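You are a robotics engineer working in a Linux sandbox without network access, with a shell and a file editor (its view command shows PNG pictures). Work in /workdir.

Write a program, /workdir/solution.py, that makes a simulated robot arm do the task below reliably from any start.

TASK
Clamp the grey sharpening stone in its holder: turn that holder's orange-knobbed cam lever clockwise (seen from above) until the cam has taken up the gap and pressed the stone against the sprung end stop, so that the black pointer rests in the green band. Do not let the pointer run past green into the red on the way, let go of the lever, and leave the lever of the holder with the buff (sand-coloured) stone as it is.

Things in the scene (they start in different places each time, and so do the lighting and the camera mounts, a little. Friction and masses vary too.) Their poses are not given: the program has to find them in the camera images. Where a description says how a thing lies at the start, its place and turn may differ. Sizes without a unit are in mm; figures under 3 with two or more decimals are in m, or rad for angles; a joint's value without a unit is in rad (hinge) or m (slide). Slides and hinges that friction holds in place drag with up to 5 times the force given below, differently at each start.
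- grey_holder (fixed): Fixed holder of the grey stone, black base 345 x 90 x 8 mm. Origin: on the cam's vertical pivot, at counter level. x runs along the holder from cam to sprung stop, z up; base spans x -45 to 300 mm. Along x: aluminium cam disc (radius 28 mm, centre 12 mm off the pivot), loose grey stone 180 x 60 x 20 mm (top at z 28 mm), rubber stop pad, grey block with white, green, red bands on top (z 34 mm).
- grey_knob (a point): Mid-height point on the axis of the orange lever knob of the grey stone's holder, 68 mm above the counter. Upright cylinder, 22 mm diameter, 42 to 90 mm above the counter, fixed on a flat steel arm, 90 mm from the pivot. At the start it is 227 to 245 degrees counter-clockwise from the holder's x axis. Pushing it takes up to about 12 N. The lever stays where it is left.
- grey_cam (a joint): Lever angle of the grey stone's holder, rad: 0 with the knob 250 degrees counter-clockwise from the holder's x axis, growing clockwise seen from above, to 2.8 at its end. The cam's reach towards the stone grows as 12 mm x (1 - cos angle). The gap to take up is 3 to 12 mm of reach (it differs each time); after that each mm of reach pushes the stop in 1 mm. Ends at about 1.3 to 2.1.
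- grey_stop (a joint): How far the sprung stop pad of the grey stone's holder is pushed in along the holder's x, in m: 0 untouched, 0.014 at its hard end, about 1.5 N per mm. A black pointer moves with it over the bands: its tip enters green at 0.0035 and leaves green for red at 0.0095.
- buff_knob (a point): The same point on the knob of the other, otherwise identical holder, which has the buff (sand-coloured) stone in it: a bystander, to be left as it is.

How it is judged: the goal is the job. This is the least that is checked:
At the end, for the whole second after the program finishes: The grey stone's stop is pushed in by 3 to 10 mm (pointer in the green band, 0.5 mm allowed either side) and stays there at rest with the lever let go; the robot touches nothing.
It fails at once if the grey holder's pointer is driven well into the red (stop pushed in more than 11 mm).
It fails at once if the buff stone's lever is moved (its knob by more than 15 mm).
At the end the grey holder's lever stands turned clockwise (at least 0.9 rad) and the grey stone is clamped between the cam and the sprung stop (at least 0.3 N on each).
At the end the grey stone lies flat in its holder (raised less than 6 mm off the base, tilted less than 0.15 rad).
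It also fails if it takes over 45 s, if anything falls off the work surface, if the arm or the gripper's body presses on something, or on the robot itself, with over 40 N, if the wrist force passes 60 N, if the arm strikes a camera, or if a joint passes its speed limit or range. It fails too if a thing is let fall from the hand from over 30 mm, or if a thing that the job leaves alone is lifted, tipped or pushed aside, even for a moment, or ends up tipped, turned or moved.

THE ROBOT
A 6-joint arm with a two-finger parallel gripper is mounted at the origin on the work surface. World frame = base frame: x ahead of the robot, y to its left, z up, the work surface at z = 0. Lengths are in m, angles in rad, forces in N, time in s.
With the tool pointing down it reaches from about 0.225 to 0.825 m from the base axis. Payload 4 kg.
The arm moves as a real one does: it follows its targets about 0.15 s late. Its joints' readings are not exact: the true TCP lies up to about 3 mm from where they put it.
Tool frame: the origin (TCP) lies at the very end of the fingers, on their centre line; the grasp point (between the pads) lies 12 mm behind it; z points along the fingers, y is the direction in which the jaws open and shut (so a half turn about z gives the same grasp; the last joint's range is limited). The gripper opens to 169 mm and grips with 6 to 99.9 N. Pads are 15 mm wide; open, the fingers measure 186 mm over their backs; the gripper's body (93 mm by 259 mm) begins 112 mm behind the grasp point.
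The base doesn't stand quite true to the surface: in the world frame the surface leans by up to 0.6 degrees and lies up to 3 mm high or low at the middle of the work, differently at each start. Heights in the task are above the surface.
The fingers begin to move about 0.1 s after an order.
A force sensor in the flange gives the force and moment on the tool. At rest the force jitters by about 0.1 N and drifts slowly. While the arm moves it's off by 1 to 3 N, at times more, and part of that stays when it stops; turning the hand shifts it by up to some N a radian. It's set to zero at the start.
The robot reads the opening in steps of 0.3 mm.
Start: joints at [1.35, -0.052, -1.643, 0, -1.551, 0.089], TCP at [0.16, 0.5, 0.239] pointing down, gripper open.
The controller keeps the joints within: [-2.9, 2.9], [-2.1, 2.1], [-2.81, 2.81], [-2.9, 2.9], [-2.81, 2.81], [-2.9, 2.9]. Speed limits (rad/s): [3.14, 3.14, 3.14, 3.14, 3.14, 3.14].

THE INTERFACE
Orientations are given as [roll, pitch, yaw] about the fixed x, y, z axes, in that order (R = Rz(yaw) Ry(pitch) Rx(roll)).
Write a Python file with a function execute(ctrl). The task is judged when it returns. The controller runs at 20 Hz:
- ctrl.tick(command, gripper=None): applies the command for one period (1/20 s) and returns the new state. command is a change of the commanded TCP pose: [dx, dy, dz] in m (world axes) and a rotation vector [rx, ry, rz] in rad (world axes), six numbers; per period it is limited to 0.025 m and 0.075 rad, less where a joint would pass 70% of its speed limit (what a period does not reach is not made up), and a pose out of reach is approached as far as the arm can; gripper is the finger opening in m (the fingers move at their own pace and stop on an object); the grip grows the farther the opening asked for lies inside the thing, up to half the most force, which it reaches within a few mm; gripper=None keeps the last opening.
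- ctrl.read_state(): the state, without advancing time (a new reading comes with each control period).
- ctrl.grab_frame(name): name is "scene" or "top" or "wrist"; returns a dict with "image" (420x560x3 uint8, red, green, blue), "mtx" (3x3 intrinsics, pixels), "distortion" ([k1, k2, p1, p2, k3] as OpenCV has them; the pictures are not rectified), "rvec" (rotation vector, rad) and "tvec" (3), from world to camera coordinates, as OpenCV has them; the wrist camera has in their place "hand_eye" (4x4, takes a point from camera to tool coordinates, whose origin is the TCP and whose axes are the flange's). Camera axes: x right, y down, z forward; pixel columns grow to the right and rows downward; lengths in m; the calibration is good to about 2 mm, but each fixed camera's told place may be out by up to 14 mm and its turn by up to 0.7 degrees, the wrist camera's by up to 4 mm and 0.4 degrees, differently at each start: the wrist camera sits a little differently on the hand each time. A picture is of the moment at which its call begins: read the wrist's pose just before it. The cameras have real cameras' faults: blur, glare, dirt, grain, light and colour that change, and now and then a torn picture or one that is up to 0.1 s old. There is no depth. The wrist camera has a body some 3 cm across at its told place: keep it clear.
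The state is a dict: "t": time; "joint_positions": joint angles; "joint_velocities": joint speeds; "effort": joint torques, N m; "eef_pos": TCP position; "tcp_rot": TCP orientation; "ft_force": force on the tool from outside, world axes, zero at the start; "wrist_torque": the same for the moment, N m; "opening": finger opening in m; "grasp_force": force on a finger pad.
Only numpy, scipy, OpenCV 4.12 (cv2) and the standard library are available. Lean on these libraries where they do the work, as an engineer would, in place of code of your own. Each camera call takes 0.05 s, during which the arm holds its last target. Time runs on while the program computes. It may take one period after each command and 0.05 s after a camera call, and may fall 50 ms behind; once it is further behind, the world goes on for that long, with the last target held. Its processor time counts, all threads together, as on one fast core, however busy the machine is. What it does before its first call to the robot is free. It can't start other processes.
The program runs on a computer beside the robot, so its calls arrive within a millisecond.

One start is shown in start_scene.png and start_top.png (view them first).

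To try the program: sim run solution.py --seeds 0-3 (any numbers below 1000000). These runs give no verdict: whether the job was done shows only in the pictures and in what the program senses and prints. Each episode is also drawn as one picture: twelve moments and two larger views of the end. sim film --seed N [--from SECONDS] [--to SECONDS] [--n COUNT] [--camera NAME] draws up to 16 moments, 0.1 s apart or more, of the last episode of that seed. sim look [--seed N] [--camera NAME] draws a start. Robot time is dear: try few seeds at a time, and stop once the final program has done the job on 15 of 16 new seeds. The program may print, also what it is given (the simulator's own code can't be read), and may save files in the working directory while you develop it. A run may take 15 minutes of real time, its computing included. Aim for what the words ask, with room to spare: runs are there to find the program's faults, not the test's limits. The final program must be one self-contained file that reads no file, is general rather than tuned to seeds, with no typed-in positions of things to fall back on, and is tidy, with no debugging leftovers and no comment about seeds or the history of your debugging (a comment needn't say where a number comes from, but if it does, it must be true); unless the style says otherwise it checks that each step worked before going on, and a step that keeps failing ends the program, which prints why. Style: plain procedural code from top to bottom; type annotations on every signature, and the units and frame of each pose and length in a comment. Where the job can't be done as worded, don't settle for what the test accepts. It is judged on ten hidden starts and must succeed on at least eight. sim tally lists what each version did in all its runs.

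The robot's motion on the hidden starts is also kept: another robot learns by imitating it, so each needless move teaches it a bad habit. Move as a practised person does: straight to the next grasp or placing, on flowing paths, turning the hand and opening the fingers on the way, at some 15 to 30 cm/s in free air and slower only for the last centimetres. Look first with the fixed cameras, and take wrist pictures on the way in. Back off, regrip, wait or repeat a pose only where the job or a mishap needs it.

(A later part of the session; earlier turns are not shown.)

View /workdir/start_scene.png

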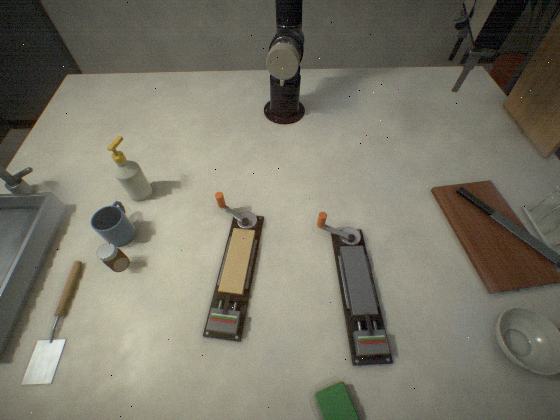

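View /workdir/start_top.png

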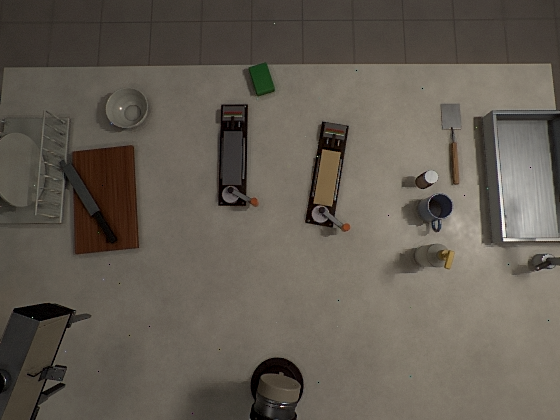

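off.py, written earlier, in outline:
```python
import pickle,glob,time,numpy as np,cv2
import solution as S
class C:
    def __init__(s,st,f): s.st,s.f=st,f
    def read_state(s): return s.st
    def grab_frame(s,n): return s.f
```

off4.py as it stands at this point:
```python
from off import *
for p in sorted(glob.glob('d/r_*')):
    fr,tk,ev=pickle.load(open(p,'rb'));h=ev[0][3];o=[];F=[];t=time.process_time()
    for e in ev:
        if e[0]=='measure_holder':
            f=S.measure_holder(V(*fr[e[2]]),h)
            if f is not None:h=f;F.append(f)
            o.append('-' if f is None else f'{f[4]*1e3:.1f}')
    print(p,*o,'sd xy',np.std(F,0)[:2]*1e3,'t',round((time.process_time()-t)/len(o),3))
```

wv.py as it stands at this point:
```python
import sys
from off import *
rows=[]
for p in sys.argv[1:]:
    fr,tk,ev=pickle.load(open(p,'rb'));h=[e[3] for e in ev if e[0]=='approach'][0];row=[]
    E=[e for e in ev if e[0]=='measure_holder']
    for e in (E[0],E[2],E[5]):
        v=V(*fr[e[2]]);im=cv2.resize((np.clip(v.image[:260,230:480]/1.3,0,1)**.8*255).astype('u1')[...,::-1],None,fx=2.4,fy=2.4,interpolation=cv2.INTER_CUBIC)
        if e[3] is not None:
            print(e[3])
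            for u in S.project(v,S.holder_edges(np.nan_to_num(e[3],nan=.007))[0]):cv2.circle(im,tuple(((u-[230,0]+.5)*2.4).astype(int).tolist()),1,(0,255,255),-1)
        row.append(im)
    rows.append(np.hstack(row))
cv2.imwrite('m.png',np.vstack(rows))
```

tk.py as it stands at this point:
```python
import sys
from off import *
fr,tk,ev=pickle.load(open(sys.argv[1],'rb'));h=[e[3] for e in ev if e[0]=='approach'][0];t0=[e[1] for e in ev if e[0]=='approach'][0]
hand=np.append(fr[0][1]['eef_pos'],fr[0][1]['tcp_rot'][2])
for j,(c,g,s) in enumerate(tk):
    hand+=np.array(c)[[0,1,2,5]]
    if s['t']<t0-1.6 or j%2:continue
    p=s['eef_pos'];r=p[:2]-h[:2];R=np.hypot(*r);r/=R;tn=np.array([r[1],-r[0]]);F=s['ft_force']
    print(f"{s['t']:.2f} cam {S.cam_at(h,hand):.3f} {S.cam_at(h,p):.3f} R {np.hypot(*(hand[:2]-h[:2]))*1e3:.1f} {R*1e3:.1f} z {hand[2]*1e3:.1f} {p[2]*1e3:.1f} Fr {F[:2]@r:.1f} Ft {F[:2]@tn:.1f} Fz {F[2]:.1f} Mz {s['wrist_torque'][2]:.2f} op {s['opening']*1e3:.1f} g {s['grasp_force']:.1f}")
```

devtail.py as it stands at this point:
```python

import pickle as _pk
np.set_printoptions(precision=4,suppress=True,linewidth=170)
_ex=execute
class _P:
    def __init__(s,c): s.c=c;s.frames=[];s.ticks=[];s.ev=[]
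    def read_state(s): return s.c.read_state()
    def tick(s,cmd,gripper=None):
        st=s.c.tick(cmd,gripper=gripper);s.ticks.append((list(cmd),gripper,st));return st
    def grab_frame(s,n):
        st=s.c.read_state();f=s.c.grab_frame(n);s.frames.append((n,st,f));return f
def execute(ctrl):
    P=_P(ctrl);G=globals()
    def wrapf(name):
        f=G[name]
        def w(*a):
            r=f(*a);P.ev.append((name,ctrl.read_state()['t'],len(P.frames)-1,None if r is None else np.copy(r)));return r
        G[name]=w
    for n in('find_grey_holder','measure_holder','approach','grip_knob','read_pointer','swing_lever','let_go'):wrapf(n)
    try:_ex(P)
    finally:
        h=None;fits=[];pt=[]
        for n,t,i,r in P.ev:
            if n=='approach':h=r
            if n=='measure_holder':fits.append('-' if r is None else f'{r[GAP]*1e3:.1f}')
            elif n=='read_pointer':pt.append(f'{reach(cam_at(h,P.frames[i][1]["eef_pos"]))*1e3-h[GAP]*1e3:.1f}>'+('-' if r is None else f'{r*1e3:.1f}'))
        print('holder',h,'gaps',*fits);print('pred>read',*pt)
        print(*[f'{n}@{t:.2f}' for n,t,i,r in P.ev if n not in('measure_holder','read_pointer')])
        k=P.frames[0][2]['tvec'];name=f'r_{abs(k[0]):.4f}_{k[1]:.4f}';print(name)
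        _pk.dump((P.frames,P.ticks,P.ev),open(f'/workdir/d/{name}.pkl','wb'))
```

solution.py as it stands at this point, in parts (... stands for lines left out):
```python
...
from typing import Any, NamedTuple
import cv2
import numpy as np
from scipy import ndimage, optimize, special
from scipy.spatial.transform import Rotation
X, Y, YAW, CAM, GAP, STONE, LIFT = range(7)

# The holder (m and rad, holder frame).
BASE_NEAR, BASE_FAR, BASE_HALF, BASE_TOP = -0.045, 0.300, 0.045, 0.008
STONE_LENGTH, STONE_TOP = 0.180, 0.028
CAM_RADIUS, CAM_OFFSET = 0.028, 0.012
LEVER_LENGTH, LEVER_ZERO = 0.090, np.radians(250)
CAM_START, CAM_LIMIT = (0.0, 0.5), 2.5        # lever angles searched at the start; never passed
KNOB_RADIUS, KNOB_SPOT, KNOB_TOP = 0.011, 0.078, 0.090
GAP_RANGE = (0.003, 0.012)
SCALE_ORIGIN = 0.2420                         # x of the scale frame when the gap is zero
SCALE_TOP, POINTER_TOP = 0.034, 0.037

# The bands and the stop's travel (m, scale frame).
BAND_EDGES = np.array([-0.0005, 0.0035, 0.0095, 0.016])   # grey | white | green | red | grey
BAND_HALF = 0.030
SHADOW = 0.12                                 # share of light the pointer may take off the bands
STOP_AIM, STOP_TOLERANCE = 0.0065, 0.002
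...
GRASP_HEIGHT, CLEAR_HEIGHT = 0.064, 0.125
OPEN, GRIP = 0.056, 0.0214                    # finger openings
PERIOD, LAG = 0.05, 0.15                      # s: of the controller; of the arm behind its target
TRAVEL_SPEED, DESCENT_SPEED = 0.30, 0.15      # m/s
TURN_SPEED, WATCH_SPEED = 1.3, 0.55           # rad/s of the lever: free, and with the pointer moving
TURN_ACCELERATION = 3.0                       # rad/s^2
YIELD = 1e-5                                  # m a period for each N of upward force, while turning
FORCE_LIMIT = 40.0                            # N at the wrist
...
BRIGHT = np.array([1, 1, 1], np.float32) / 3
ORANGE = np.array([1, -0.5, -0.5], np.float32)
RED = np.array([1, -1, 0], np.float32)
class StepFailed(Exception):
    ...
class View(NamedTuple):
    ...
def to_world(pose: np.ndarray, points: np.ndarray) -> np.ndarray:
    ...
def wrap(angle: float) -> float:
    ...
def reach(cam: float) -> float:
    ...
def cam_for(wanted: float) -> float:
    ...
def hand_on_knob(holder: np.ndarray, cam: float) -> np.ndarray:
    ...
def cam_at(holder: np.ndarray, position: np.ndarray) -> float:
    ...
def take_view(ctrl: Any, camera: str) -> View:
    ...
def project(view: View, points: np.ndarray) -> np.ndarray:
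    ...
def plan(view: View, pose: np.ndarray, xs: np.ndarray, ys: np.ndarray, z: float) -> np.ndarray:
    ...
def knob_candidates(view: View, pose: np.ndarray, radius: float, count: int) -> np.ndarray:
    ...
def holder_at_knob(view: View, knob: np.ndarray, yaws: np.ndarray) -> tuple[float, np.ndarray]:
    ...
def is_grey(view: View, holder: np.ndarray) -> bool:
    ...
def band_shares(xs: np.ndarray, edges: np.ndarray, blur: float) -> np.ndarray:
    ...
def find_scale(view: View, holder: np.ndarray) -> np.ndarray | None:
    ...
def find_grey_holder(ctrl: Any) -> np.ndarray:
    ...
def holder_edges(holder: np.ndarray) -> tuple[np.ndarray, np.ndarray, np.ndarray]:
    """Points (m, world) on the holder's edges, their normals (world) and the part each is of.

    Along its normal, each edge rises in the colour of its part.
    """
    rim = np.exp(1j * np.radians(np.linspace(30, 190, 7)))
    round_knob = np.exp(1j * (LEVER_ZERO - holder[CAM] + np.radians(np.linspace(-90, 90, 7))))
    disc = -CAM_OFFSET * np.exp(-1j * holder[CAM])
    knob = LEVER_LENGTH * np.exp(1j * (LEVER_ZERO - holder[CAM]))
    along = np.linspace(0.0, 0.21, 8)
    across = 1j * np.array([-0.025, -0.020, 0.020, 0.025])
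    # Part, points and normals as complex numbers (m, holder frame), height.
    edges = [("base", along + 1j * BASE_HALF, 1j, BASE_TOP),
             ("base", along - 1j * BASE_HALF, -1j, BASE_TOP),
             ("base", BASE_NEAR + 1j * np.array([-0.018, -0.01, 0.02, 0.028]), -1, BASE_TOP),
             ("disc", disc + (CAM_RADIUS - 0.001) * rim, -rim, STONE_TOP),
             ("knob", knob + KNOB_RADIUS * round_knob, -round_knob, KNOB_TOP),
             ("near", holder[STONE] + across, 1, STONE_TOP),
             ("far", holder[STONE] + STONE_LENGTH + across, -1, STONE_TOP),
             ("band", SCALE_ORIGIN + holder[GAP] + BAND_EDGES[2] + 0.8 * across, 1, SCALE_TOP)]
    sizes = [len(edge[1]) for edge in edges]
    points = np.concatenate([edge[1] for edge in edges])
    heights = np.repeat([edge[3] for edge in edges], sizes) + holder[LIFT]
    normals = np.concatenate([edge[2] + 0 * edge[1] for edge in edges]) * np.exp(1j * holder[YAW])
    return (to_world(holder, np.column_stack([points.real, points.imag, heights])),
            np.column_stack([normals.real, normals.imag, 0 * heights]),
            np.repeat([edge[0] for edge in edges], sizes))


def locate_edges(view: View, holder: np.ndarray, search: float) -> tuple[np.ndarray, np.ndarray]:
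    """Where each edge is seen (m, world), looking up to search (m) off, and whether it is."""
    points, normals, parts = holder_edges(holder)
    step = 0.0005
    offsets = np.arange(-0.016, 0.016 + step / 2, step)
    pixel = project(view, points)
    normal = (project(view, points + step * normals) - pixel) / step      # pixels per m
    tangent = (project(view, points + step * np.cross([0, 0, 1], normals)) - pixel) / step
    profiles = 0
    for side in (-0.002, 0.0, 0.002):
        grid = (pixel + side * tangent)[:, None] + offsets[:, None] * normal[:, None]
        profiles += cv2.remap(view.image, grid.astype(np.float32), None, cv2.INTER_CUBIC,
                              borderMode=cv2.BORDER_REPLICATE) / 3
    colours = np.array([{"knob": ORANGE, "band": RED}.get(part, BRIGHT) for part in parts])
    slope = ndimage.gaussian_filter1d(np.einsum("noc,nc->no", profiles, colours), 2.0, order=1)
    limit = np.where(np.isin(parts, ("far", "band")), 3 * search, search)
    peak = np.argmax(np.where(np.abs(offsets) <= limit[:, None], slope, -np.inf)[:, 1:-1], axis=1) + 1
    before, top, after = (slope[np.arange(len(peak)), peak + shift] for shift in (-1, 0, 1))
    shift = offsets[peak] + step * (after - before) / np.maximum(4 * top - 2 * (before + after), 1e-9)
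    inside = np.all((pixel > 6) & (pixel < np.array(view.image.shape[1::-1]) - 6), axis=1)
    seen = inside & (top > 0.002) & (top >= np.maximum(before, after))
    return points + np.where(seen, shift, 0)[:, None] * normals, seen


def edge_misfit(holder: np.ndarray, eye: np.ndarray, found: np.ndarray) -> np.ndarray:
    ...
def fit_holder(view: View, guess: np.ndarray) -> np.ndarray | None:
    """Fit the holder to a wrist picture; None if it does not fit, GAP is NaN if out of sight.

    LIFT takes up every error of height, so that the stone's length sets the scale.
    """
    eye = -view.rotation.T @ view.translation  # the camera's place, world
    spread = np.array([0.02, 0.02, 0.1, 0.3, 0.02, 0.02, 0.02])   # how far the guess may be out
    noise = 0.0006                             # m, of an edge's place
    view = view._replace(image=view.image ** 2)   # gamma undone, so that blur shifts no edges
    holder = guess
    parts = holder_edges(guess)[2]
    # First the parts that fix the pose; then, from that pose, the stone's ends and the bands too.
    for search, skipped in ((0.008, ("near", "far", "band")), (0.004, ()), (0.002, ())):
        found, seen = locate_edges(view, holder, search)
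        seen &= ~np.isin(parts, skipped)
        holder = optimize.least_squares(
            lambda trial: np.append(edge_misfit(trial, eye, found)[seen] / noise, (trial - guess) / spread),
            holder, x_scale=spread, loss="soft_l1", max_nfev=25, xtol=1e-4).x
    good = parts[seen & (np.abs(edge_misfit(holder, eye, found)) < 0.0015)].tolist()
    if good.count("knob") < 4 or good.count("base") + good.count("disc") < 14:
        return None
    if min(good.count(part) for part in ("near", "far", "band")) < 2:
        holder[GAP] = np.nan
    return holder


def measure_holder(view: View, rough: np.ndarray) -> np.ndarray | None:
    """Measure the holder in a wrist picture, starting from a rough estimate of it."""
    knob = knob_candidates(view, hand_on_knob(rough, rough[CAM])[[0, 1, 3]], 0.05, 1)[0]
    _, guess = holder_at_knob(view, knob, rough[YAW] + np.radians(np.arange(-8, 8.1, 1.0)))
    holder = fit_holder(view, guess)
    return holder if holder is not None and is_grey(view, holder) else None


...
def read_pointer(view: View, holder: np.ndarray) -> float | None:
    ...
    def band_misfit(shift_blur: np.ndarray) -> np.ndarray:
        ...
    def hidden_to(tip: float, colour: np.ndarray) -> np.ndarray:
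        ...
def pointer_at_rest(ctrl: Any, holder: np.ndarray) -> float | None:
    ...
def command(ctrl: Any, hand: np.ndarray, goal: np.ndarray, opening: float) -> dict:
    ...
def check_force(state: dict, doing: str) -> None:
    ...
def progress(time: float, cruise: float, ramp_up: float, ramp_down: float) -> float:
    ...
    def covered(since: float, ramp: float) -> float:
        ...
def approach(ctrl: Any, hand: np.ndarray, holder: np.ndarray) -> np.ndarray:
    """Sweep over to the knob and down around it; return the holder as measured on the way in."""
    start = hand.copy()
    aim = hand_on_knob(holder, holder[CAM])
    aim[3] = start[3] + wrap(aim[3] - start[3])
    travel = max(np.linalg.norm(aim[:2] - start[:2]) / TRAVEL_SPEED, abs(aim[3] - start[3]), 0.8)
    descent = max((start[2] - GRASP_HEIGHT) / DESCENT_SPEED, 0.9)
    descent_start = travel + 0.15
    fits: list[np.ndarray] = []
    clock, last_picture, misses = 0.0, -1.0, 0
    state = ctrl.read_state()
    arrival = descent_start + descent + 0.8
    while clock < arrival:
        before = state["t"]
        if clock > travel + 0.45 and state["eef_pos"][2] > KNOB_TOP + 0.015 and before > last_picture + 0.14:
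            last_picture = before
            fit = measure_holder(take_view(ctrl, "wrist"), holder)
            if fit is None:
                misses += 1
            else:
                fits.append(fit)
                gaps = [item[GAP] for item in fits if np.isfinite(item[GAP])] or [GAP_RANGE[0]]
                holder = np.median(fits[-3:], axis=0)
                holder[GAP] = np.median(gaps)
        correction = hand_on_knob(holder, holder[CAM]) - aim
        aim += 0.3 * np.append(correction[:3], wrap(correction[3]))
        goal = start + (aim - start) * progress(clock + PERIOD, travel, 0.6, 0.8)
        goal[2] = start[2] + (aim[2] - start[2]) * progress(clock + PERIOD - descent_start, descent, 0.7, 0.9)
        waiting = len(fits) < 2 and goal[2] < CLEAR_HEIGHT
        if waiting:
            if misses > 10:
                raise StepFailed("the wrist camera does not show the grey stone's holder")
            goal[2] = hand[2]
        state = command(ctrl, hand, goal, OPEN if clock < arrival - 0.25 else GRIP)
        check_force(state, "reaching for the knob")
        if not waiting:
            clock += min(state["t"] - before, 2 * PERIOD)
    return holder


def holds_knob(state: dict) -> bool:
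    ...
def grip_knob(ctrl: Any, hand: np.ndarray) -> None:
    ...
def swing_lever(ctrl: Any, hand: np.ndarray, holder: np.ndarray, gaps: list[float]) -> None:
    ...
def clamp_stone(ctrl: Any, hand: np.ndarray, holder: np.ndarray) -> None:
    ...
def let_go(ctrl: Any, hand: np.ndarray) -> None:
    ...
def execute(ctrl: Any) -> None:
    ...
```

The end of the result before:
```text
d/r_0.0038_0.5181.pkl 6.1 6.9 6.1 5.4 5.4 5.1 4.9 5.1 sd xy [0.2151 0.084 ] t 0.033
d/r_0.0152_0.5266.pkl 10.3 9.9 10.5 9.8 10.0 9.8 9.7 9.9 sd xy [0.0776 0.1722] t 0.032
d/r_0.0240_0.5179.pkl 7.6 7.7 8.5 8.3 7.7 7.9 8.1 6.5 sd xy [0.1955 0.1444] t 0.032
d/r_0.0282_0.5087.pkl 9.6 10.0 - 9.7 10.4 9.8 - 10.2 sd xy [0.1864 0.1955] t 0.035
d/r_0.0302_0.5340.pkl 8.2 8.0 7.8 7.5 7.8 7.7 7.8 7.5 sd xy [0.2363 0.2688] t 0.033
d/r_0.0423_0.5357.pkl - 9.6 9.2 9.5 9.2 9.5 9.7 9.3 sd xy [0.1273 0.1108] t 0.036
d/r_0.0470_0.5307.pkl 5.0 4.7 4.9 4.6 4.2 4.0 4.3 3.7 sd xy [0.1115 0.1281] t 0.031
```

```bash
cd /workdir; cat > off5.py <<'E'
from off import *
import sys
le=S.locate_edges;L=[]
def w(v,h,s):
    r=le(v,h,s);L.append((v,h.copy(),r));return r
S.locate_edges=w
for p in sorted(glob.glob('d/r_*')):
    fr,tk,ev=pickle.load(open(p,'rb'));h=ev[0][3]
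    for e in ev:
        if e[0]=='measure_holder':
            L.clear();f=S.measure_holder(V(*fr[e[2]]),h)
            if f is not None:h=f
            else:
                print(p)
                for v,g,(fo,se) in L[::2]:
                    m=S.edge_misfit(g,-v.rotation.T@v.translation,fo)*1e3;P=S.holder_edges(g)[2];print(' ',g)
                    for q in ('base','disc','knob'):print('     ',q,np.where(se,m,np.nan)[P==q].round(1))
E
python3 off5.py
```

```text
d/r_0.0282_0.5087.pkl
  [ 0.4607 -0.1617  0.166   0.4     0.0075  0.0179  0.    ]
      base [ 0.9  1.1  1.4  1.6  1.8 -7.6  2.2  2.4  5.6  5.3  5.4  6.9  6.   7.7  3.6  3.9  3.9 -0.   3.9 -0.6]
      disc [-2.3 -2.2 -1.2 -0.7 -0.3 -0.   0.7]
      knob [-0.8  3.8  3.6  2.8  2.1  2.3 -1.8]
  [ 0.4638 -0.1644  0.1675  0.4233  0.0075  0.0146  0.0331]
      base [-0.4 -0.3 -0.1 -0.2  0.1  0.6  0.5  0.6 -0.4 -0.9  0.8  0.1  1.7  0.6  nan  nan -0.5 -0.6  nan -1.1]
      disc [ 1.5 -0.1 -0.1 -0.5 -0.6 -0.1  1. ]
      knob [1.5 nan nan nan nan nan nan]
d/r_0.0282_0.5087.pkl
  [ 0.4582 -0.1601  0.1678  0.35    0.0075  0.0177  0.    ]
      base [-1.  -0.9 -0.8 -0.8 -0.6 -0.4 -0.1 -0.2  4.7  7.1  7.   7.7  7.3  nan  1.4  4.4  1.3  nan  1.1  0.6]
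      disc [-3.6 -1.9  0.1  1.6  2.4  2.8  3. ]
      knob [-1.9  1.8  2.5  2.2  2.   0.1  0.1]
  [ 0.4602 -0.1611  0.1711  0.3796  0.0108  0.019   0.0015]
      base [0.1 0.1 0.1 0.  0.1 0.2 0.4 0.4 nan 0.6 nan 0.1 nan 0.5 0.5 nan nan nan nan nan]
      disc [ nan -1.7 -0.7  0.1  0.5  0.8  1.3]
      knob [-1.7  nan  nan  nan  nan  0.2  0.1]
d/r_0.0423_0.5357.pkl
  [ 0.5053  0.1682 -0.1047  0.35    0.0075  0.0177  0.    ]
      base [4.2 3.9 4.  3.7 3.1 2.3 2.  1.6 1.5 2.  4.1 5.8 6.9 6.2 5.4 5.7 2.  1.7 1.5 1.4]
      disc [-0.8 -2.9 -5.  -5.6 -4.5 -2.8 -1.1]
      knob [-1.2 -0.6  0.1  4.8  2.5  2.5  1.4]
  [ 0.5061  0.1702 -0.1229  0.3577  0.0075  0.0145  0.0341]
      base [-0.7 -0.7 -0.1  0.1  0.   0.2  0.3  0.4 -0.8 -0.6  nan -0.1  0.4  nan -1.2  nan -0.7 -0.8 -0.4 -0.5]
      disc [ nan  1.2 -0.5 -1.5 -1.4 -0.7  0.2]
      knob [ nan  nan -0.1  nan  nan  nan  nan]
```

```bash
cd /workdir; python3 - <<'E'
s=open('solution.py').read()
def rep(a,b):
    global s
    assert s.count(a)==1,a
    s=s.replace(a,b)
a=s.index('    peak = np.argmax(np.where(np.abs(offsets)');b=s.index('    before, top, after')
s=s[:a]+'''    possible = (np.abs(offsets) <= limit[:, None]) & (slope == ndimage.maximum_filter1d(slope, 3))
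    # Contrast relative to brightness prefers a true edge to that of its shadow on the counter.
    peak = np.argmax(np.where(possible, slope / (np.abs(profiles @ BRIGHT) + 0.15), 0)[:, 1:-1], axis=1) + 1
'''+s[b:]
rep('seen = inside & (top > 0.002) & (top >= np.maximum(before, after))','seen = inside & possible[np.arange(len(peak)), peak] & (top > 0.002)')
rep('''    spread = np.array([0.02, 0.02, 0.1, 0.3, 0.02, 0.02, 0.02])   # how far the guess may be out
''','')
rep('''    for search, skipped in ((0.008, ("near", "far", "band")), (0.004, ()), (0.002, ())):
''','''    for search, lift, skipped in ((0.008, 0.0005, ("near", "far", "band")), (0.004, 0.01, ()), (0.002, 0.01, ())):
        spread = np.array([0.02, 0.02, 0.1, 0.3, 0.02, 0.02, lift])   # how far the guess may be out
''')
open('solution.py','w').write(s)
E
python3 off4.py; cat solution.py devtail.py > dev.py; sim run dev.py --seeds 4,6,1,7 || sim run dev.py --seeds 4-7
```

```text
d/r_0.0038_0.5181.pkl 6.9 7.1 6.7 6.9 7.3 7.1 6.5 6.9 sd xy [0.2669 0.2292] t 0.033
d/r_0.0152_0.5266.pkl 10.3 10.3 10.5 10.1 10.0 10.1 9.7 10.0 sd xy [0.0797 0.1773] t 0.034
d/r_0.0240_0.5179.pkl 7.6 8.1 8.7 8.5 7.9 8.5 8.5 8.1 sd xy [0.1682 0.0483] t 0.031
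d/r_0.0282_0.5087.pkl - 10.1 10.1 9.3 10.4 9.8 10.2 10.4 sd xy [0.2122 0.2123] t 0.032
d/r_0.0302_0.5340.pkl 8.3 8.1 7.9 7.8 7.7 7.7 7.8 7.4 sd xy [0.2447 0.2935] t 0.034
d/r_0.0423_0.5357.pkl 9.4 9.5 9.2 9.6 9.5 9.5 10.0 9.9 sd xy [0.1366 0.1204] t 0.033
d/r_0.0470_0.5307.pkl 6.3 4.7 6.1 4.6 4.2 - - 3.7 sd xy [0.4752 0.0916] t 0.035
seed 4: ran (9.55 s)
  peaks (forces smoothed over 0.04 s; joint_speed as a share of its limit): {'wrist_N': 19.62, 'joint_speed': 0.49}
  printed:
    Clamped: the pointer shows 7.0 mm, in the green band.
    holder [ 0.5912  0.1318 -0.1917  0.2046  0.0099  0.0172  0.0014] gaps 10.3 9.9 10.3 9.9 10.0 10.1 9.8 9.9
    pred>read -1.0>-0.8 0.8>-0.6 2.3>0.2 3.6>2.2 4.9>3.4 6.2>4.6 7.4>6.6 8.0>6.8 8.1>6.8 9.1>7.0 9.1>7.0
    find_grey_holder@0.05 approach@4.05 grip_knob@4.20 swing_lever@6.75 let_go@8.15
    r_0.0152_0.5266
seed 6: ran (8.35 s)
  peaks (forces smoothed over 0.04 s; joint_speed as a share of its limit): {'wrist_N': 19.99, 'joint_speed': 0.48}
  printed:
    Clamped: the pointer shows 7.4 mm, in the green band.
    holder [0.5006 0.2614 0.0725 0.3339 0.005  0.0175 0.0071] gaps 6.3 5.3 4.6 - 4.0 5.5 - 3.9
    pred>read -0.8>-0.6 0.5>0.2 1.7>2.2 2.8>3.0 4.1>4.2 5.5>6.2 6.3>7.8 6.3>7.8 7.6>7.6 7.6>7.2
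    find_grey_holder@0.05 approach@3.60 grip_knob@3.65 swing_lever@5.55 let_go@6.95
    r_0.0470_0.5307
seed 1: ran (10.25 s)
  peaks (forces smoothed over 0.04 s; joint_speed as a share of its limit): {'wrist_N': 12.23, 'joint_speed': 0.45}
  printed:
    Clamped: the pointer shows 7.1 mm, in the green band.
    holder [ 0.6289 -0.3049  0.0971  0.2542  0.0069  0.0178 -0.0008] gaps 6.9 7.3 6.7 6.9 6.9 7.1 7.1 6.8
    pred>read -0.7>0.0 0.7>1.4 1.9>2.8 3.2>4.0 4.4>5.4 5.5>7.0 5.6>7.2 7.0>7.2 7.0>7.0
    find_grey_holder@0.05 approach@5.40 grip_knob@5.50 swing_lever@7.45 let_go@8.85
    r_0.0038_0.5181
seed 7: ran (10.5 s)
  peaks (forces smoothed over 0.04 s; joint_speed as a share of its limit): {'wrist_N': 21.57, 'joint_speed': 0.49}
  printed:
    Clamped: the pointer shows 6.2 mm, in the green band.
    holder [ 0.5002 -0.2736 -0.1857  0.246   0.011   0.0184  0.0018] gaps - 11.0 - - 11.0 11.2 11.7 11.0
    pred>read -0.8>-0.6 0.8>0.6 2.0>2.0 3.3>3.6 4.5>4.0 5.7>5.4 6.6>6.2 6.6>6.4 8.0>6.2 8.0>6.2
    find_grey_holder@0.05 approach@5.15 grip_knob@5.25 swing_lever@7.70 let_go@9.10
    r_0.0291_0.5253
seed 1 drawn, picture: /workdir/pics/film_22_1.png
seed 4 drawn, picture: /workdir/pics/film_22_4.png
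seed 6 drawn, picture: /workdir/pics/film_22_6.png
seed 7 drawn, picture: /workdir/pics/film_22_7.png
4 run
```

```bash
cd /workdir; python3 off5.py; python3 wv.py d/r_0.0291* d/r_0.0152*; python3 tk.py d/r_0.0152* | tail -42
```

View /workdir/m.png

```text
d/r_0.0282_0.5087.pkl
  [ 0.4587 -0.1597  0.1571  0.35    0.0075  0.0177  0.    ]
      base [-1.1 -1.  -0.7 -0.1  0.5  0.5  1.2  1.4  7.1  1.9  1.3  1.1  0.4  0.2  0.7  4.3 -2.4 -2.  -2.3 -2. ]
      disc [-3.3 -1.3  0.6  1.9  2.4  2.6  2.5]
      knob [ 2.4  3.3  3.1  3.5  3.4  1.9 -0.8]
  [ 0.4616 -0.16    0.1622  0.3711  0.0101  0.0179  0.0009]
      base [-0.5 -0.4 -0.3  0.1  0.6  0.6  1.   1.   nan  1.2  0.7  1.2  0.1  0.3  0.4  1.1  0.6  0.9  0.4  0.6]
      disc [-0.9 -0.6  0.2  0.5 -0.  -0.4 -0.2]
      knob [ 1.2  nan  1.4  nan  nan -0.4  0.7]
d/r_0.0291_0.5253.pkl
  [ 0.4958 -0.2723 -0.192   0.2     0.0075  0.0172  0.    ]
      base [-1.  -0.5 -0.4 -0.2  0.   0.3  0.7  0.8  1.7  2.5  5.9  6.8  6.   1.2  1.2  1.4 -4.9 -4.4 -3.8 -0.1]
      disc [-5.9 -3.7 -0.1  2.2  3.9  4.7  4.8]
      knob [1.2 2.1 3.5 4.  3.8 4.2 3.5]
  [ 0.5008 -0.274  -0.1901  0.2717  0.0114  0.0184  0.0024]
      base [-0.4 -0.3  0.1  0.2  0.2  0.6  0.8  0.8  1.2  0.6  1.1  1.1  nan  nan  0.3  1.4  0.3  0.7  1.2  nan]
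      disc [-1.  -0.6  0.1  0.3 -0.1 -0.5 -0.5]
      knob [ nan  nan  nan -2.1  nan  nan -2. ]
d/r_0.0291_0.5253.pkl
  [ 0.498  -0.2746 -0.1869  0.25    0.0075  0.0174  0.    ]
      base [ 0.9  0.8  1.   1.4  1.3  1.5  1.9  1.7  0.2  3.9  4.6  0.  -0.5 -0.5 -0.4 -0.1 -1.5 -1.4  3.1 -0.8]
      disc [-3.9 -3.2 -1.7 -0.5  0.4  1.2  2. ]
      knob [1.9 3.2 3.5 3.  3.8 3.1 3.2]
  [ 0.5003 -0.2738 -0.1891  0.2724  0.0115  0.0184  0.0015]
      base [-0.6 -0.4 -0.3  0.2  0.2  0.3  0.7  1.   1.5  nan  0.9  0.9  0.7  0.1 -0.1  nan  0.4  0.4  nan  0.8]
      disc [-1.1 -0.6  0.1  0.2 -0.2 -0.5 -0.4]
      knob [ nan  nan -1.3  1.3  1.5  1.3  nan]
d/r_0.0291_0.5253.pkl
  [ 0.498  -0.2746 -0.1869  0.25    0.0075  0.0174  0.    ]
      base [ 0.8  1.   1.4  1.5  1.7  1.8  2.   2.   4.3 -0.2  0.1 -0.4  0.2 -0.   3.   2.4 -1.9 -1.9  2.8  2.4]
      disc [-3.9 -3.1 -1.7 -0.6  0.1  1.2  1.9]
      knob [2.2 2.9 3.1 3.3 3.5 3.2 2.6]
  [ 0.5006 -0.2735 -0.1926  0.2604  0.011   0.0181  0.0014]
      base [-0.8 -0.7 -0.1  0.3  0.5  1.1  1.5  1.6  nan  1.1  0.9  0.5  1.1  0.2  nan  nan  0.5  0.4  nan  nan]
      disc [-0.8 -0.5  0.3  0.3 -0.3 -0.7 -0.7]
      knob [ nan  nan  1.3  1.   1.   nan -2.2]
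d/r_0.0470_0.5307.pkl
  [0.4901 0.2613 0.0732 0.25   0.0075 0.0174 0.    ]
      base [0.4 0.3 0.5 0.2 0.4 0.1 0.4 0.2 1.6 1.6 1.3 1.2 1.1 1.2 1.2 1.  5.1 3.  2.7 3. ]
      disc [ nan -5.8 -0.2  3.8  7.2  nan  nan]
      knob [2.1 3.3 3.9 3.4 1.9 0.5 0.7]
  [0.4879 0.261  0.0708 0.2309 0.0075 0.0167 0.0051]
      base [-0.  -0.2  0.1 -0.1  0.2 -0.   0.4  0.4  0.9  1.   0.6  0.6  0.2  0.   0.1 -0.2  nan  0.1  0.2  0.2]
      disc [-0.6  nan  0.4  nan  nan  nan  nan]
      knob [nan nan nan nan nan nan  1.]
[ 0.5001 -0.2736 -0.1857  0.2405  0.0112  0.0184  0.0018]
[ 0.5914  0.1323 -0.1932  0.2065  0.0103  0.0173  0.0024]
[ 0.5913  0.1321 -0.1913  0.2067  0.0103  0.0174  0.0022]
[ 0.5912  0.1318 -0.1917  0.215   0.0101  0.0172  0.0014]
3.60 cam 0.207 0.192 R 90.0 89.0 z 75.1 92.8 Fr -2.4 Ft 1.7 Fz 0.4 Mz 0.00 op 55.9 g 0.0
3.70 cam 0.206 0.189 R 90.0 89.0 z 69.4 82.1 Fr -1.1 Ft 2.0 Fz -0.3 Mz -0.00 op 55.9 g 0.0
3.80 cam 0.205 0.188 R 90.0 89.2 z 65.9 73.7 Fr -1.3 Ft 1.9 Fz -0.2 Mz -0.00 op 55.9 g 0.0
3.90 cam 0.205 0.185 R 90.0 89.1 z 64.4 69.1 Fr -1.5 Ft 2.1 Fz -0.9 Mz -0.01 op 55.9 g 0.0
4.00 cam 0.205 0.184 R 90.0 88.9 z 64.0 66.8 Fr -1.2 Ft 1.6 Fz -0.2 Mz -0.02 op 40.3 g 0.0
4.10 cam 0.205 0.197 R 90.0 88.9 z 64.0 65.8 Fr 2.4 Ft 7.2 Fz 4.4 Mz -0.06 op 24.1 g 2.2
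4.20 cam 0.205 0.210 R 90.0 87.8 z 64.0 65.5 Fr -0.6 Ft 5.6 Fz 2.3 Mz -0.01 op 21.9 g 7.3
4.30 cam 0.227 0.210 R 90.0 87.8 z 64.0 65.4 Fr -1.5 Ft 5.4 Fz 3.5 Mz -0.00 op 21.6 g 13.6
4.40 cam 0.280 0.210 R 90.0 87.9 z 64.2 65.4 Fr -1.7 Ft 2.9 Fz 6.1 Mz 0.31 op 21.6 g 13.7
4.50 cam 0.362 0.209 R 90.0 87.4 z 64.3 65.4 Fr -4.4 Ft -1.9 Fz 1.6 Mz 0.32 op 21.6 g 14.0
4.60 cam 0.475 0.225 R 90.0 86.8 z 64.2 65.3 Fr -6.9 Ft -7.8 Fz -4.5 Mz 0.31 op 21.6 g 15.0
4.70 cam 0.605 0.316 R 90.0 86.5 z 64.2 65.4 Fr -2.9 Ft -7.1 Fz -0.8 Mz 0.24 op 21.6 g 15.1
4.80 cam 0.735 0.431 R 90.0 86.3 z 64.2 65.3 Fr -0.9 Ft -7.1 Fz 1.6 Mz 0.22 op 21.6 g 15.1
4.90 cam 0.865 0.559 R 90.0 86.2 z 64.2 65.3 Fr -1.1 Ft -6.2 Fz 1.9 Mz 0.20 op 21.6 g 15.0
5.00 cam 0.995 0.691 R 90.0 86.2 z 64.2 65.3 Fr -0.1 Ft -4.9 Fz 3.0 Mz 0.18 op 21.6 g 15.0
5.10 cam 1.125 0.823 R 90.0 86.2 z 64.3 65.2 Fr -0.7 Ft -4.1 Fz 6.2 Mz 0.14 op 21.6 g 15.0
5.20 cam 1.255 0.953 R 90.0 86.2 z 64.4 65.2 Fr 1.8 Ft -4.7 Fz 7.6 Mz 0.14 op 21.6 g 15.1
5.30 cam 1.379 1.081 R 90.0 86.2 z 64.6 65.2 Fr 4.4 Ft -3.6 Fz 10.0 Mz 0.09 op 21.6 g 15.4
5.40 cam 1.479 1.204 R 90.0 86.2 z 64.8 65.1 Fr 7.2 Ft -3.7 Fz 11.5 Mz 0.03 op 21.6 g 15.7
5.50 cam 1.551 1.317 R 90.0 86.3 z 65.0 65.1 Fr 8.1 Ft -4.3 Fz 12.2 Mz -0.05 op 21.6 g 15.7
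5.65 cam 1.633 1.429 R 90.0 86.4 z 65.3 65.0 Fr 8.9 Ft -5.0 Fz 12.2 Mz -0.11 op 21.6 g 15.8
5.80 cam 1.716 1.530 R 90.0 86.5 z 65.5 65.0 Fr 7.7 Ft -5.0 Fz 11.7 Mz -0.19 op 21.6 g 15.4
5.90 cam 1.771 1.589 R 90.0 86.6 z 65.7 65.0 Fr 7.8 Ft -5.9 Fz 11.3 Mz -0.19 op 21.6 g 15.3
6.05 cam 1.853 1.670 R 90.0 86.7 z 66.0 64.9 Fr 7.2 Ft -5.9 Fz 10.5 Mz -0.20 op 21.6 g 15.4
6.20 cam 1.936 1.758 R 90.0 86.8 z 66.2 64.9 Fr 8.2 Ft -5.9 Fz 10.8 Mz -0.26 op 21.6 g 15.5
6.30 cam 1.991 1.814 R 90.0 86.8 z 66.4 64.9 Fr 8.9 Ft -7.4 Fz 10.6 Mz -0.26 op 21.6 g 15.6
6.45 cam 2.073 1.894 R 90.0 86.9 z 66.6 64.8 Fr 9.2 Ft -7.3 Fz 9.2 Mz -0.25 op 21.6 g 15.8
6.60 cam 2.149 1.985 R 90.0 87.1 z 66.8 64.8 Fr 7.1 Ft -6.7 Fz 8.5 Mz -0.26 op 21.6 g 15.6
6.70 cam 2.180 2.037 R 90.0 87.1 z 67.0 64.8 Fr 6.5 Ft -7.1 Fz 7.5 Mz -0.26 op 21.6 g 15.7
6.85 cam 2.180 2.087 R 90.0 87.2 z 67.0 64.7 Fr 6.8 Ft -6.9 Fz 7.5 Mz -0.26 op 21.6 g 15.7
7.05 cam 2.180 2.097 R 90.0 87.2 z 67.0 64.7 Fr 6.2 Ft -7.1 Fz 7.4 Mz -0.24 op 21.6 g 15.7
7.15 cam 2.180 2.126 R 90.0 87.1 z 67.0 65.0 Fr 3.6 Ft 6.0 Fz -1.4 Mz 0.08 op 27.4 g 0.7
7.25 cam 2.180 2.192 R 90.0 87.1 z 67.1 66.3 Fr 4.9 Ft 8.1 Fz 0.2 Mz -0.11 op 48.5 g 0.0
7.35 cam 2.180 2.204 R 90.0 87.5 z 69.4 67.2 Fr 5.0 Ft 8.2 Fz -0.2 Mz -0.12 op 55.1 g 0.0
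7.45 cam 2.180 2.209 R 90.0 87.9 z 76.7 68.8 Fr 5.0 Ft 7.8 Fz -0.7 Mz -0.10 op 55.9 g 0.0
7.55 cam 2.180 2.200 R 90.0 88.3 z 88.8 73.7 Fr 4.9 Ft 8.2 Fz -0.9 Mz -0.11 op 55.9 g 0.0
7.65 cam 2.180 2.199 R 90.0 88.5 z 103.1 84.4 Fr 5.7 Ft 8.3 Fz -0.8 Mz -0.10 op 55.9 g 0.0
7.75 cam 2.180 2.204 R 90.0 88.7 z 115.3 98.4 Fr 5.0 Ft 8.6 Fz -0.4 Mz -0.12 op 55.9 g 0.0
7.85 cam 2.180 2.208 R 90.0 88.9 z 122.5 111.6 Fr 4.9 Ft 8.5 Fz 0.7 Mz -0.10 op 55.9 g 0.0
7.95 cam 2.180 2.208 R 90.0 88.9 z 124.9 120.7 Fr 6.1 Ft 8.4 Fz 0.5 Mz -0.12 op 55.9 g 0.0
8.05 cam 2.180 2.206 R 90.0 88.9 z 125.0 124.9 Fr 5.0 Ft 8.5 Fz 0.1 Mz -0.11 op 55.9 g 0.0
8.15 cam 2.180 2.201 R 90.0 89.0 z 125.0 125.9 Fr 5.0 Ft 8.1 Fz -0.4 Mz -0.11 op 55.9 g 0.0
```

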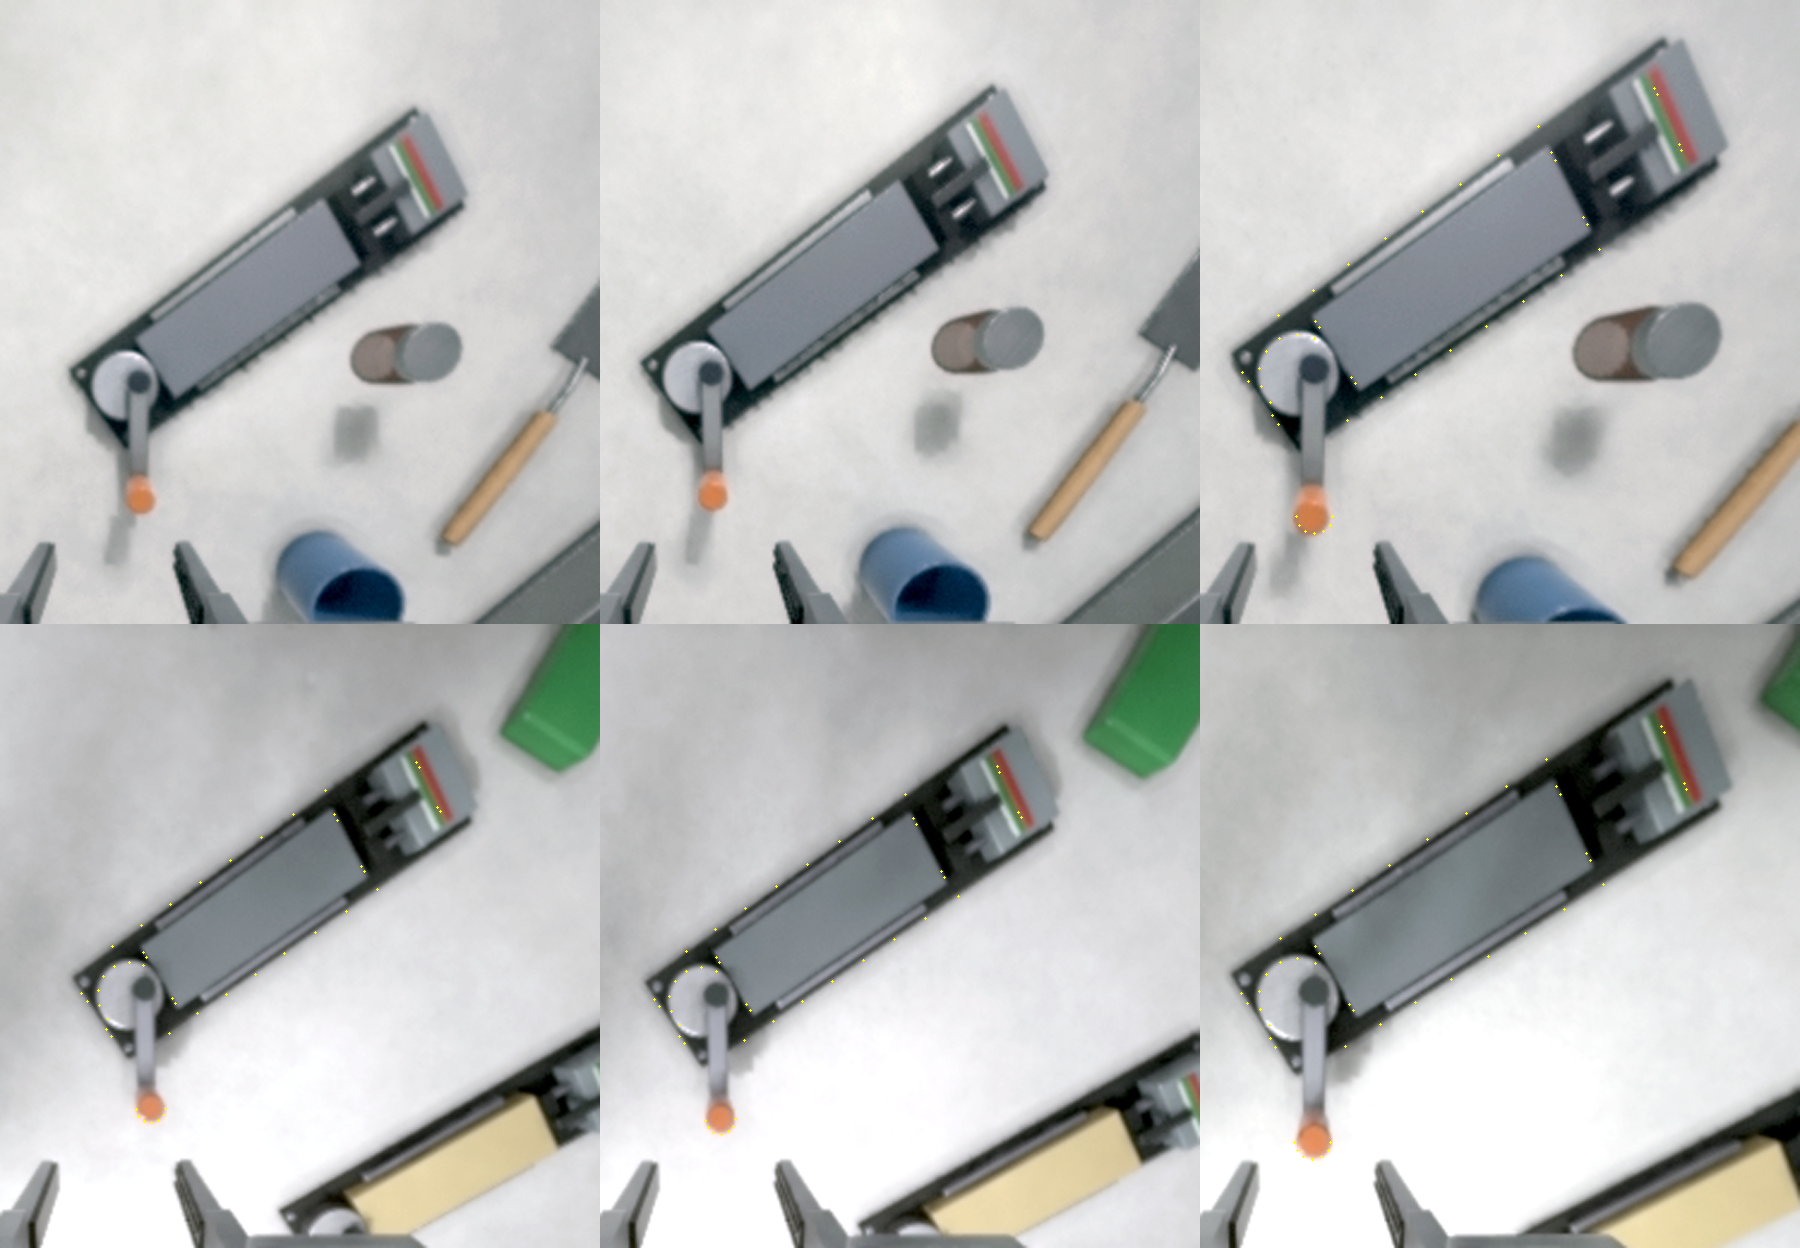

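```bash
cd /workdir; python3 - <<'E'
s=open('solution.py').read()
def rep(a,b):
    global s
    assert s.count(a)==1,a
    s=s.replace(a,b)
rep('''    slope = ndimage.gaussian_filter1d(np.einsum("noc,nc->no", profiles, colours), 2.0, order=1)
    limit = np.where(np.isin(parts, ("far", "band")), 3 * search, search)
''','''    levels = np.einsum("noc,nc->no", profiles, colours)
    # The camera draws colour more coarsely than brightness, so colour edges are smoothed more.
    slope = np.where(np.isin(parts, ("knob", "band"))[:, None],
                     ndimage.gaussian_filter1d(levels, 4.0, order=1),
                     ndimage.gaussian_filter1d(levels, 2.0, order=1))
    limit = search + np.array([{"knob": 0.002, "far": 0.006, "band": 0.009}.get(part, 0) for part in parts])
''')
rep('("base", BASE_NEAR','("end", BASE_NEAR')
rep('''< 0.0015)].tolist()
    if good.count("knob") < 4 or good.count("base") + good.count("disc") < 14:''','''< 0.002)].tolist()
    if good.count("knob") < 4 or good.count("base") < 8 or good.count("end") + good.count("disc") < 6:''')
rep('0.011, 0.078, 0.090','0.011, 0.072, 0.090')
rep('''    holder = fit_holder(view, guess)
    return holder if holder is not None and is_grey(view, holder) else None
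''','''    for cam in rough[CAM] + np.array([0.0, 0.1, -0.1]):
        guess[CAM] = cam
        guess[:2] += knob[:2] - hand_on_knob(guess, cam)[:2]
        holder = fit_holder(view, guess)
        if holder is not None:
            return holder if is_grey(view, holder) else None
    return None
''')
open('solution.py','w').write(s)
s=open('devtail.py').read()
rep('''    try:_ex(P)''','''    lg=G['let_go']
    def lg2(c,h): P.grab_frame('wrist');P.ev.append(('held',0,len(P.frames)-1,None));lg(c,h)
    G['let_go']=lg2
    try:_ex(P)''')
open('devtail.py','w').write(s)
E
python3 off4.py; cat solution.py devtail.py > dev.py; sim run dev.py --seeds 8-13
```

```text
d/r_0.0038_0.5181.pkl 7.6 7.2 6.3 6.3 5.3 5.4 5.3 5.0 sd xy [0.2129 0.1477] t 0.031
d/r_0.0152_0.5266.pkl 10.2 9.8 10.3 9.7 10.0 9.9 9.9 10.0 sd xy [0.0762 0.1847] t 0.035
d/r_0.0240_0.5179.pkl 7.6 7.7 8.0 7.9 7.5 7.8 7.9 6.6 sd xy [0.2039 0.1574] t 0.028
d/r_0.0282_0.5087.pkl 10.2 10.2 10.2 9.7 10.6 10.0 10.3 10.4 sd xy [0.2133 0.08  ] t 0.032
d/r_0.0291_0.5253.pkl 11.4 11.5 11.4 10.8 11.0 11.5 11.4 10.9 sd xy [0.1799 0.2024] t 0.033
d/r_0.0302_0.5340.pkl 8.0 8.2 7.8 7.5 7.7 7.7 7.7 7.5 sd xy [0.2463 0.2911] t 0.041
d/r_0.0423_0.5357.pkl 9.9 9.7 9.3 9.6 9.4 9.5 9.8 9.5 sd xy [0.1739 0.1194] t 0.03
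d/r_0.0470_0.5307.pkl 4.7 4.1 4.4 4.1 3.9 3.9 4.1 3.8 sd xy [0.0983 0.1226] t 0.032
seed 8: ran (9.0 s)
  peaks (forces smoothed over 0.04 s; joint_speed as a share of its limit): {'wrist_N': 19.94, 'joint_speed': 0.49}
  printed:
    Clamped: the pointer shows 6.7 mm, in the green band.
    holder [0.5257 0.2671 0.3002 0.2277 0.0076 0.017  0.0035] gaps 8.2 7.7 7.8 7.5 7.3 7.8 7.0 7.0
    pred>read -0.7>-0.8 0.8>-0.4 2.0>1.4 3.4>3.0 4.8>4.0 6.1>5.6 7.0>6.6 7.0>6.6 8.4>6.6 8.4>6.8
    find_grey_holder@0.05 approach@3.75 grip_knob@3.90 swing_lever@6.15 held@0.00 let_go@7.60
    r_0.0633_0.5243
seed 9: ran (10.25 s)
  peaks (forces smoothed over 0.04 s; joint_speed as a share of its limit): {'wrist_N': 13.53, 'joint_speed': 0.48}
  printed:
    Clamped: the pointer shows 7.0 mm, in the green band.
    holder [ 0.4704 -0.2458  0.0754  0.339   0.0096  0.0178  0.0031] gaps 9.9 9.7 9.9 9.6 9.5 9.3 9.4 9.8
    pred>read -0.8>-1.0 0.8>0.4 2.1>2.4 3.4>3.8 4.7>5.0 5.8>6.0 6.3>6.8 6.3>7.2 7.3>7.2 7.3>6.8
    find_grey_holder@0.05 approach@5.05 grip_knob@5.20 swing_lever@7.40 held@0.00 let_go@8.85
    r_0.0100_0.5439
seed 10: ran (9.1 s)
  peaks (forces smoothed over 0.04 s; joint_speed as a share of its limit): {'wrist_N': 8.35, 'joint_speed': 0.5}
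  printed:
    Clamped: the pointer shows 6.2 mm, in the green band.
    holder [ 0.5086  0.1207 -0.2351  0.3742  0.0092  0.018   0.0011] gaps 9.7 9.7 9.4 9.1 9.3 8.9 8.6 9.0
    pred>read -0.6>-0.2 0.9>-0.2 2.2>1.4 3.5>2.8 4.8>4.4 6.1>5.6 7.0>5.8 7.1>6.2 7.8>6.2 7.8>6.2
    find_grey_holder@0.05 approach@3.90 grip_knob@4.05 swing_lever@6.25 held@0.00 let_go@7.70
    r_0.0480_0.5044
seed 11: ran (8.85 s)
  peaks (forces smoothed over 0.04 s; joint_speed as a share of its limit): {'wrist_N': 16.31, 'joint_speed': 0.48}
  printed:
    Clamped: the pointer shows 6.4 mm, in the green band.
    holder [ 0.6116  0.2407 -0.207   0.3451  0.0078  0.0176 -0.0015] gaps 7.8 7.8 8.0 7.8 7.7 7.6 8.0 8.1
    pred>read -1.0>-0.8 0.7>0.0 1.9>1.8 3.2>3.2 4.6>4.2 5.8>6.0 6.5>6.4 6.5>6.4 7.3>6.4 7.2>6.4
    find_grey_holder@0.05 approach@3.80 grip_knob@3.95 swing_lever@6.00 held@0.00 let_go@7.45
    r_0.0121_0.5152
seed 12: ran (10.95 s)
  peaks (forces smoothed over 0.04 s; joint_speed as a share of its limit): {'wrist_N': 13.44, 'joint_speed': 0.47}
  printed:
    Clamped: the pointer shows 5.2 mm, in the green band.
    holder [ 0.5988 -0.3387 -0.1052  0.2324  0.0128  0.0189  0.0075] gaps 12.9 13.1 13.3 12.8 12.8 12.8 12.7 12.8
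    pred>read -1.8>-0.4 -0.2>1.2 1.1>3.6 2.4>3.6 3.6>3.6 4.7>4.8 5.6>5.2 5.7>5.2 6.9>5.2 6.9>5.2
    find_grey_holder@0.05 approach@5.45 grip_knob@5.60 swing_lever@8.10 held@0.00 let_go@9.55
    r_0.0276_0.5238
seed 13: ran (9.75 s)
  peaks (forces smoothed over 0.04 s; joint_speed as a share of its limit): {'wrist_N': 14.07, 'joint_speed': 0.46}
  printed:
    Clamped: the pointer shows 6.6 mm, in the green band.
    holder [ 0.5735 -0.1827 -0.259   0.2263  0.0046  0.0184  0.0031] gaps 4.9 4.5 4.7 4.6 4.5 4.7 4.5 4.3
    pred>read -0.6>-1.0 0.7>1.0 1.8>2.4 3.0>3.6 4.2>5.0 5.3>6.0 5.9>6.6 5.9>6.4 7.2>6.6 7.1>6.6
    find_grey_holder@0.05 approach@4.90 grip_knob@4.95 swing_lever@6.90 held@0.00 let_go@8.35
    r_0.0087_0.5371
seed 8 drawn, picture: /workdir/pics/film_28_8.png
seed 9 drawn, picture: /workdir/pics/film_28_9.png
seed 10 drawn, picture: /workdir/pics/film_28_10.png
seed 11 drawn, picture: /workdir/pics/film_28_11.png
seed 12 drawn, picture: /workdir/pics/film_28_12.png
seed 13 drawn, picture: /workdir/pics/film_28_13.png
6 run
```

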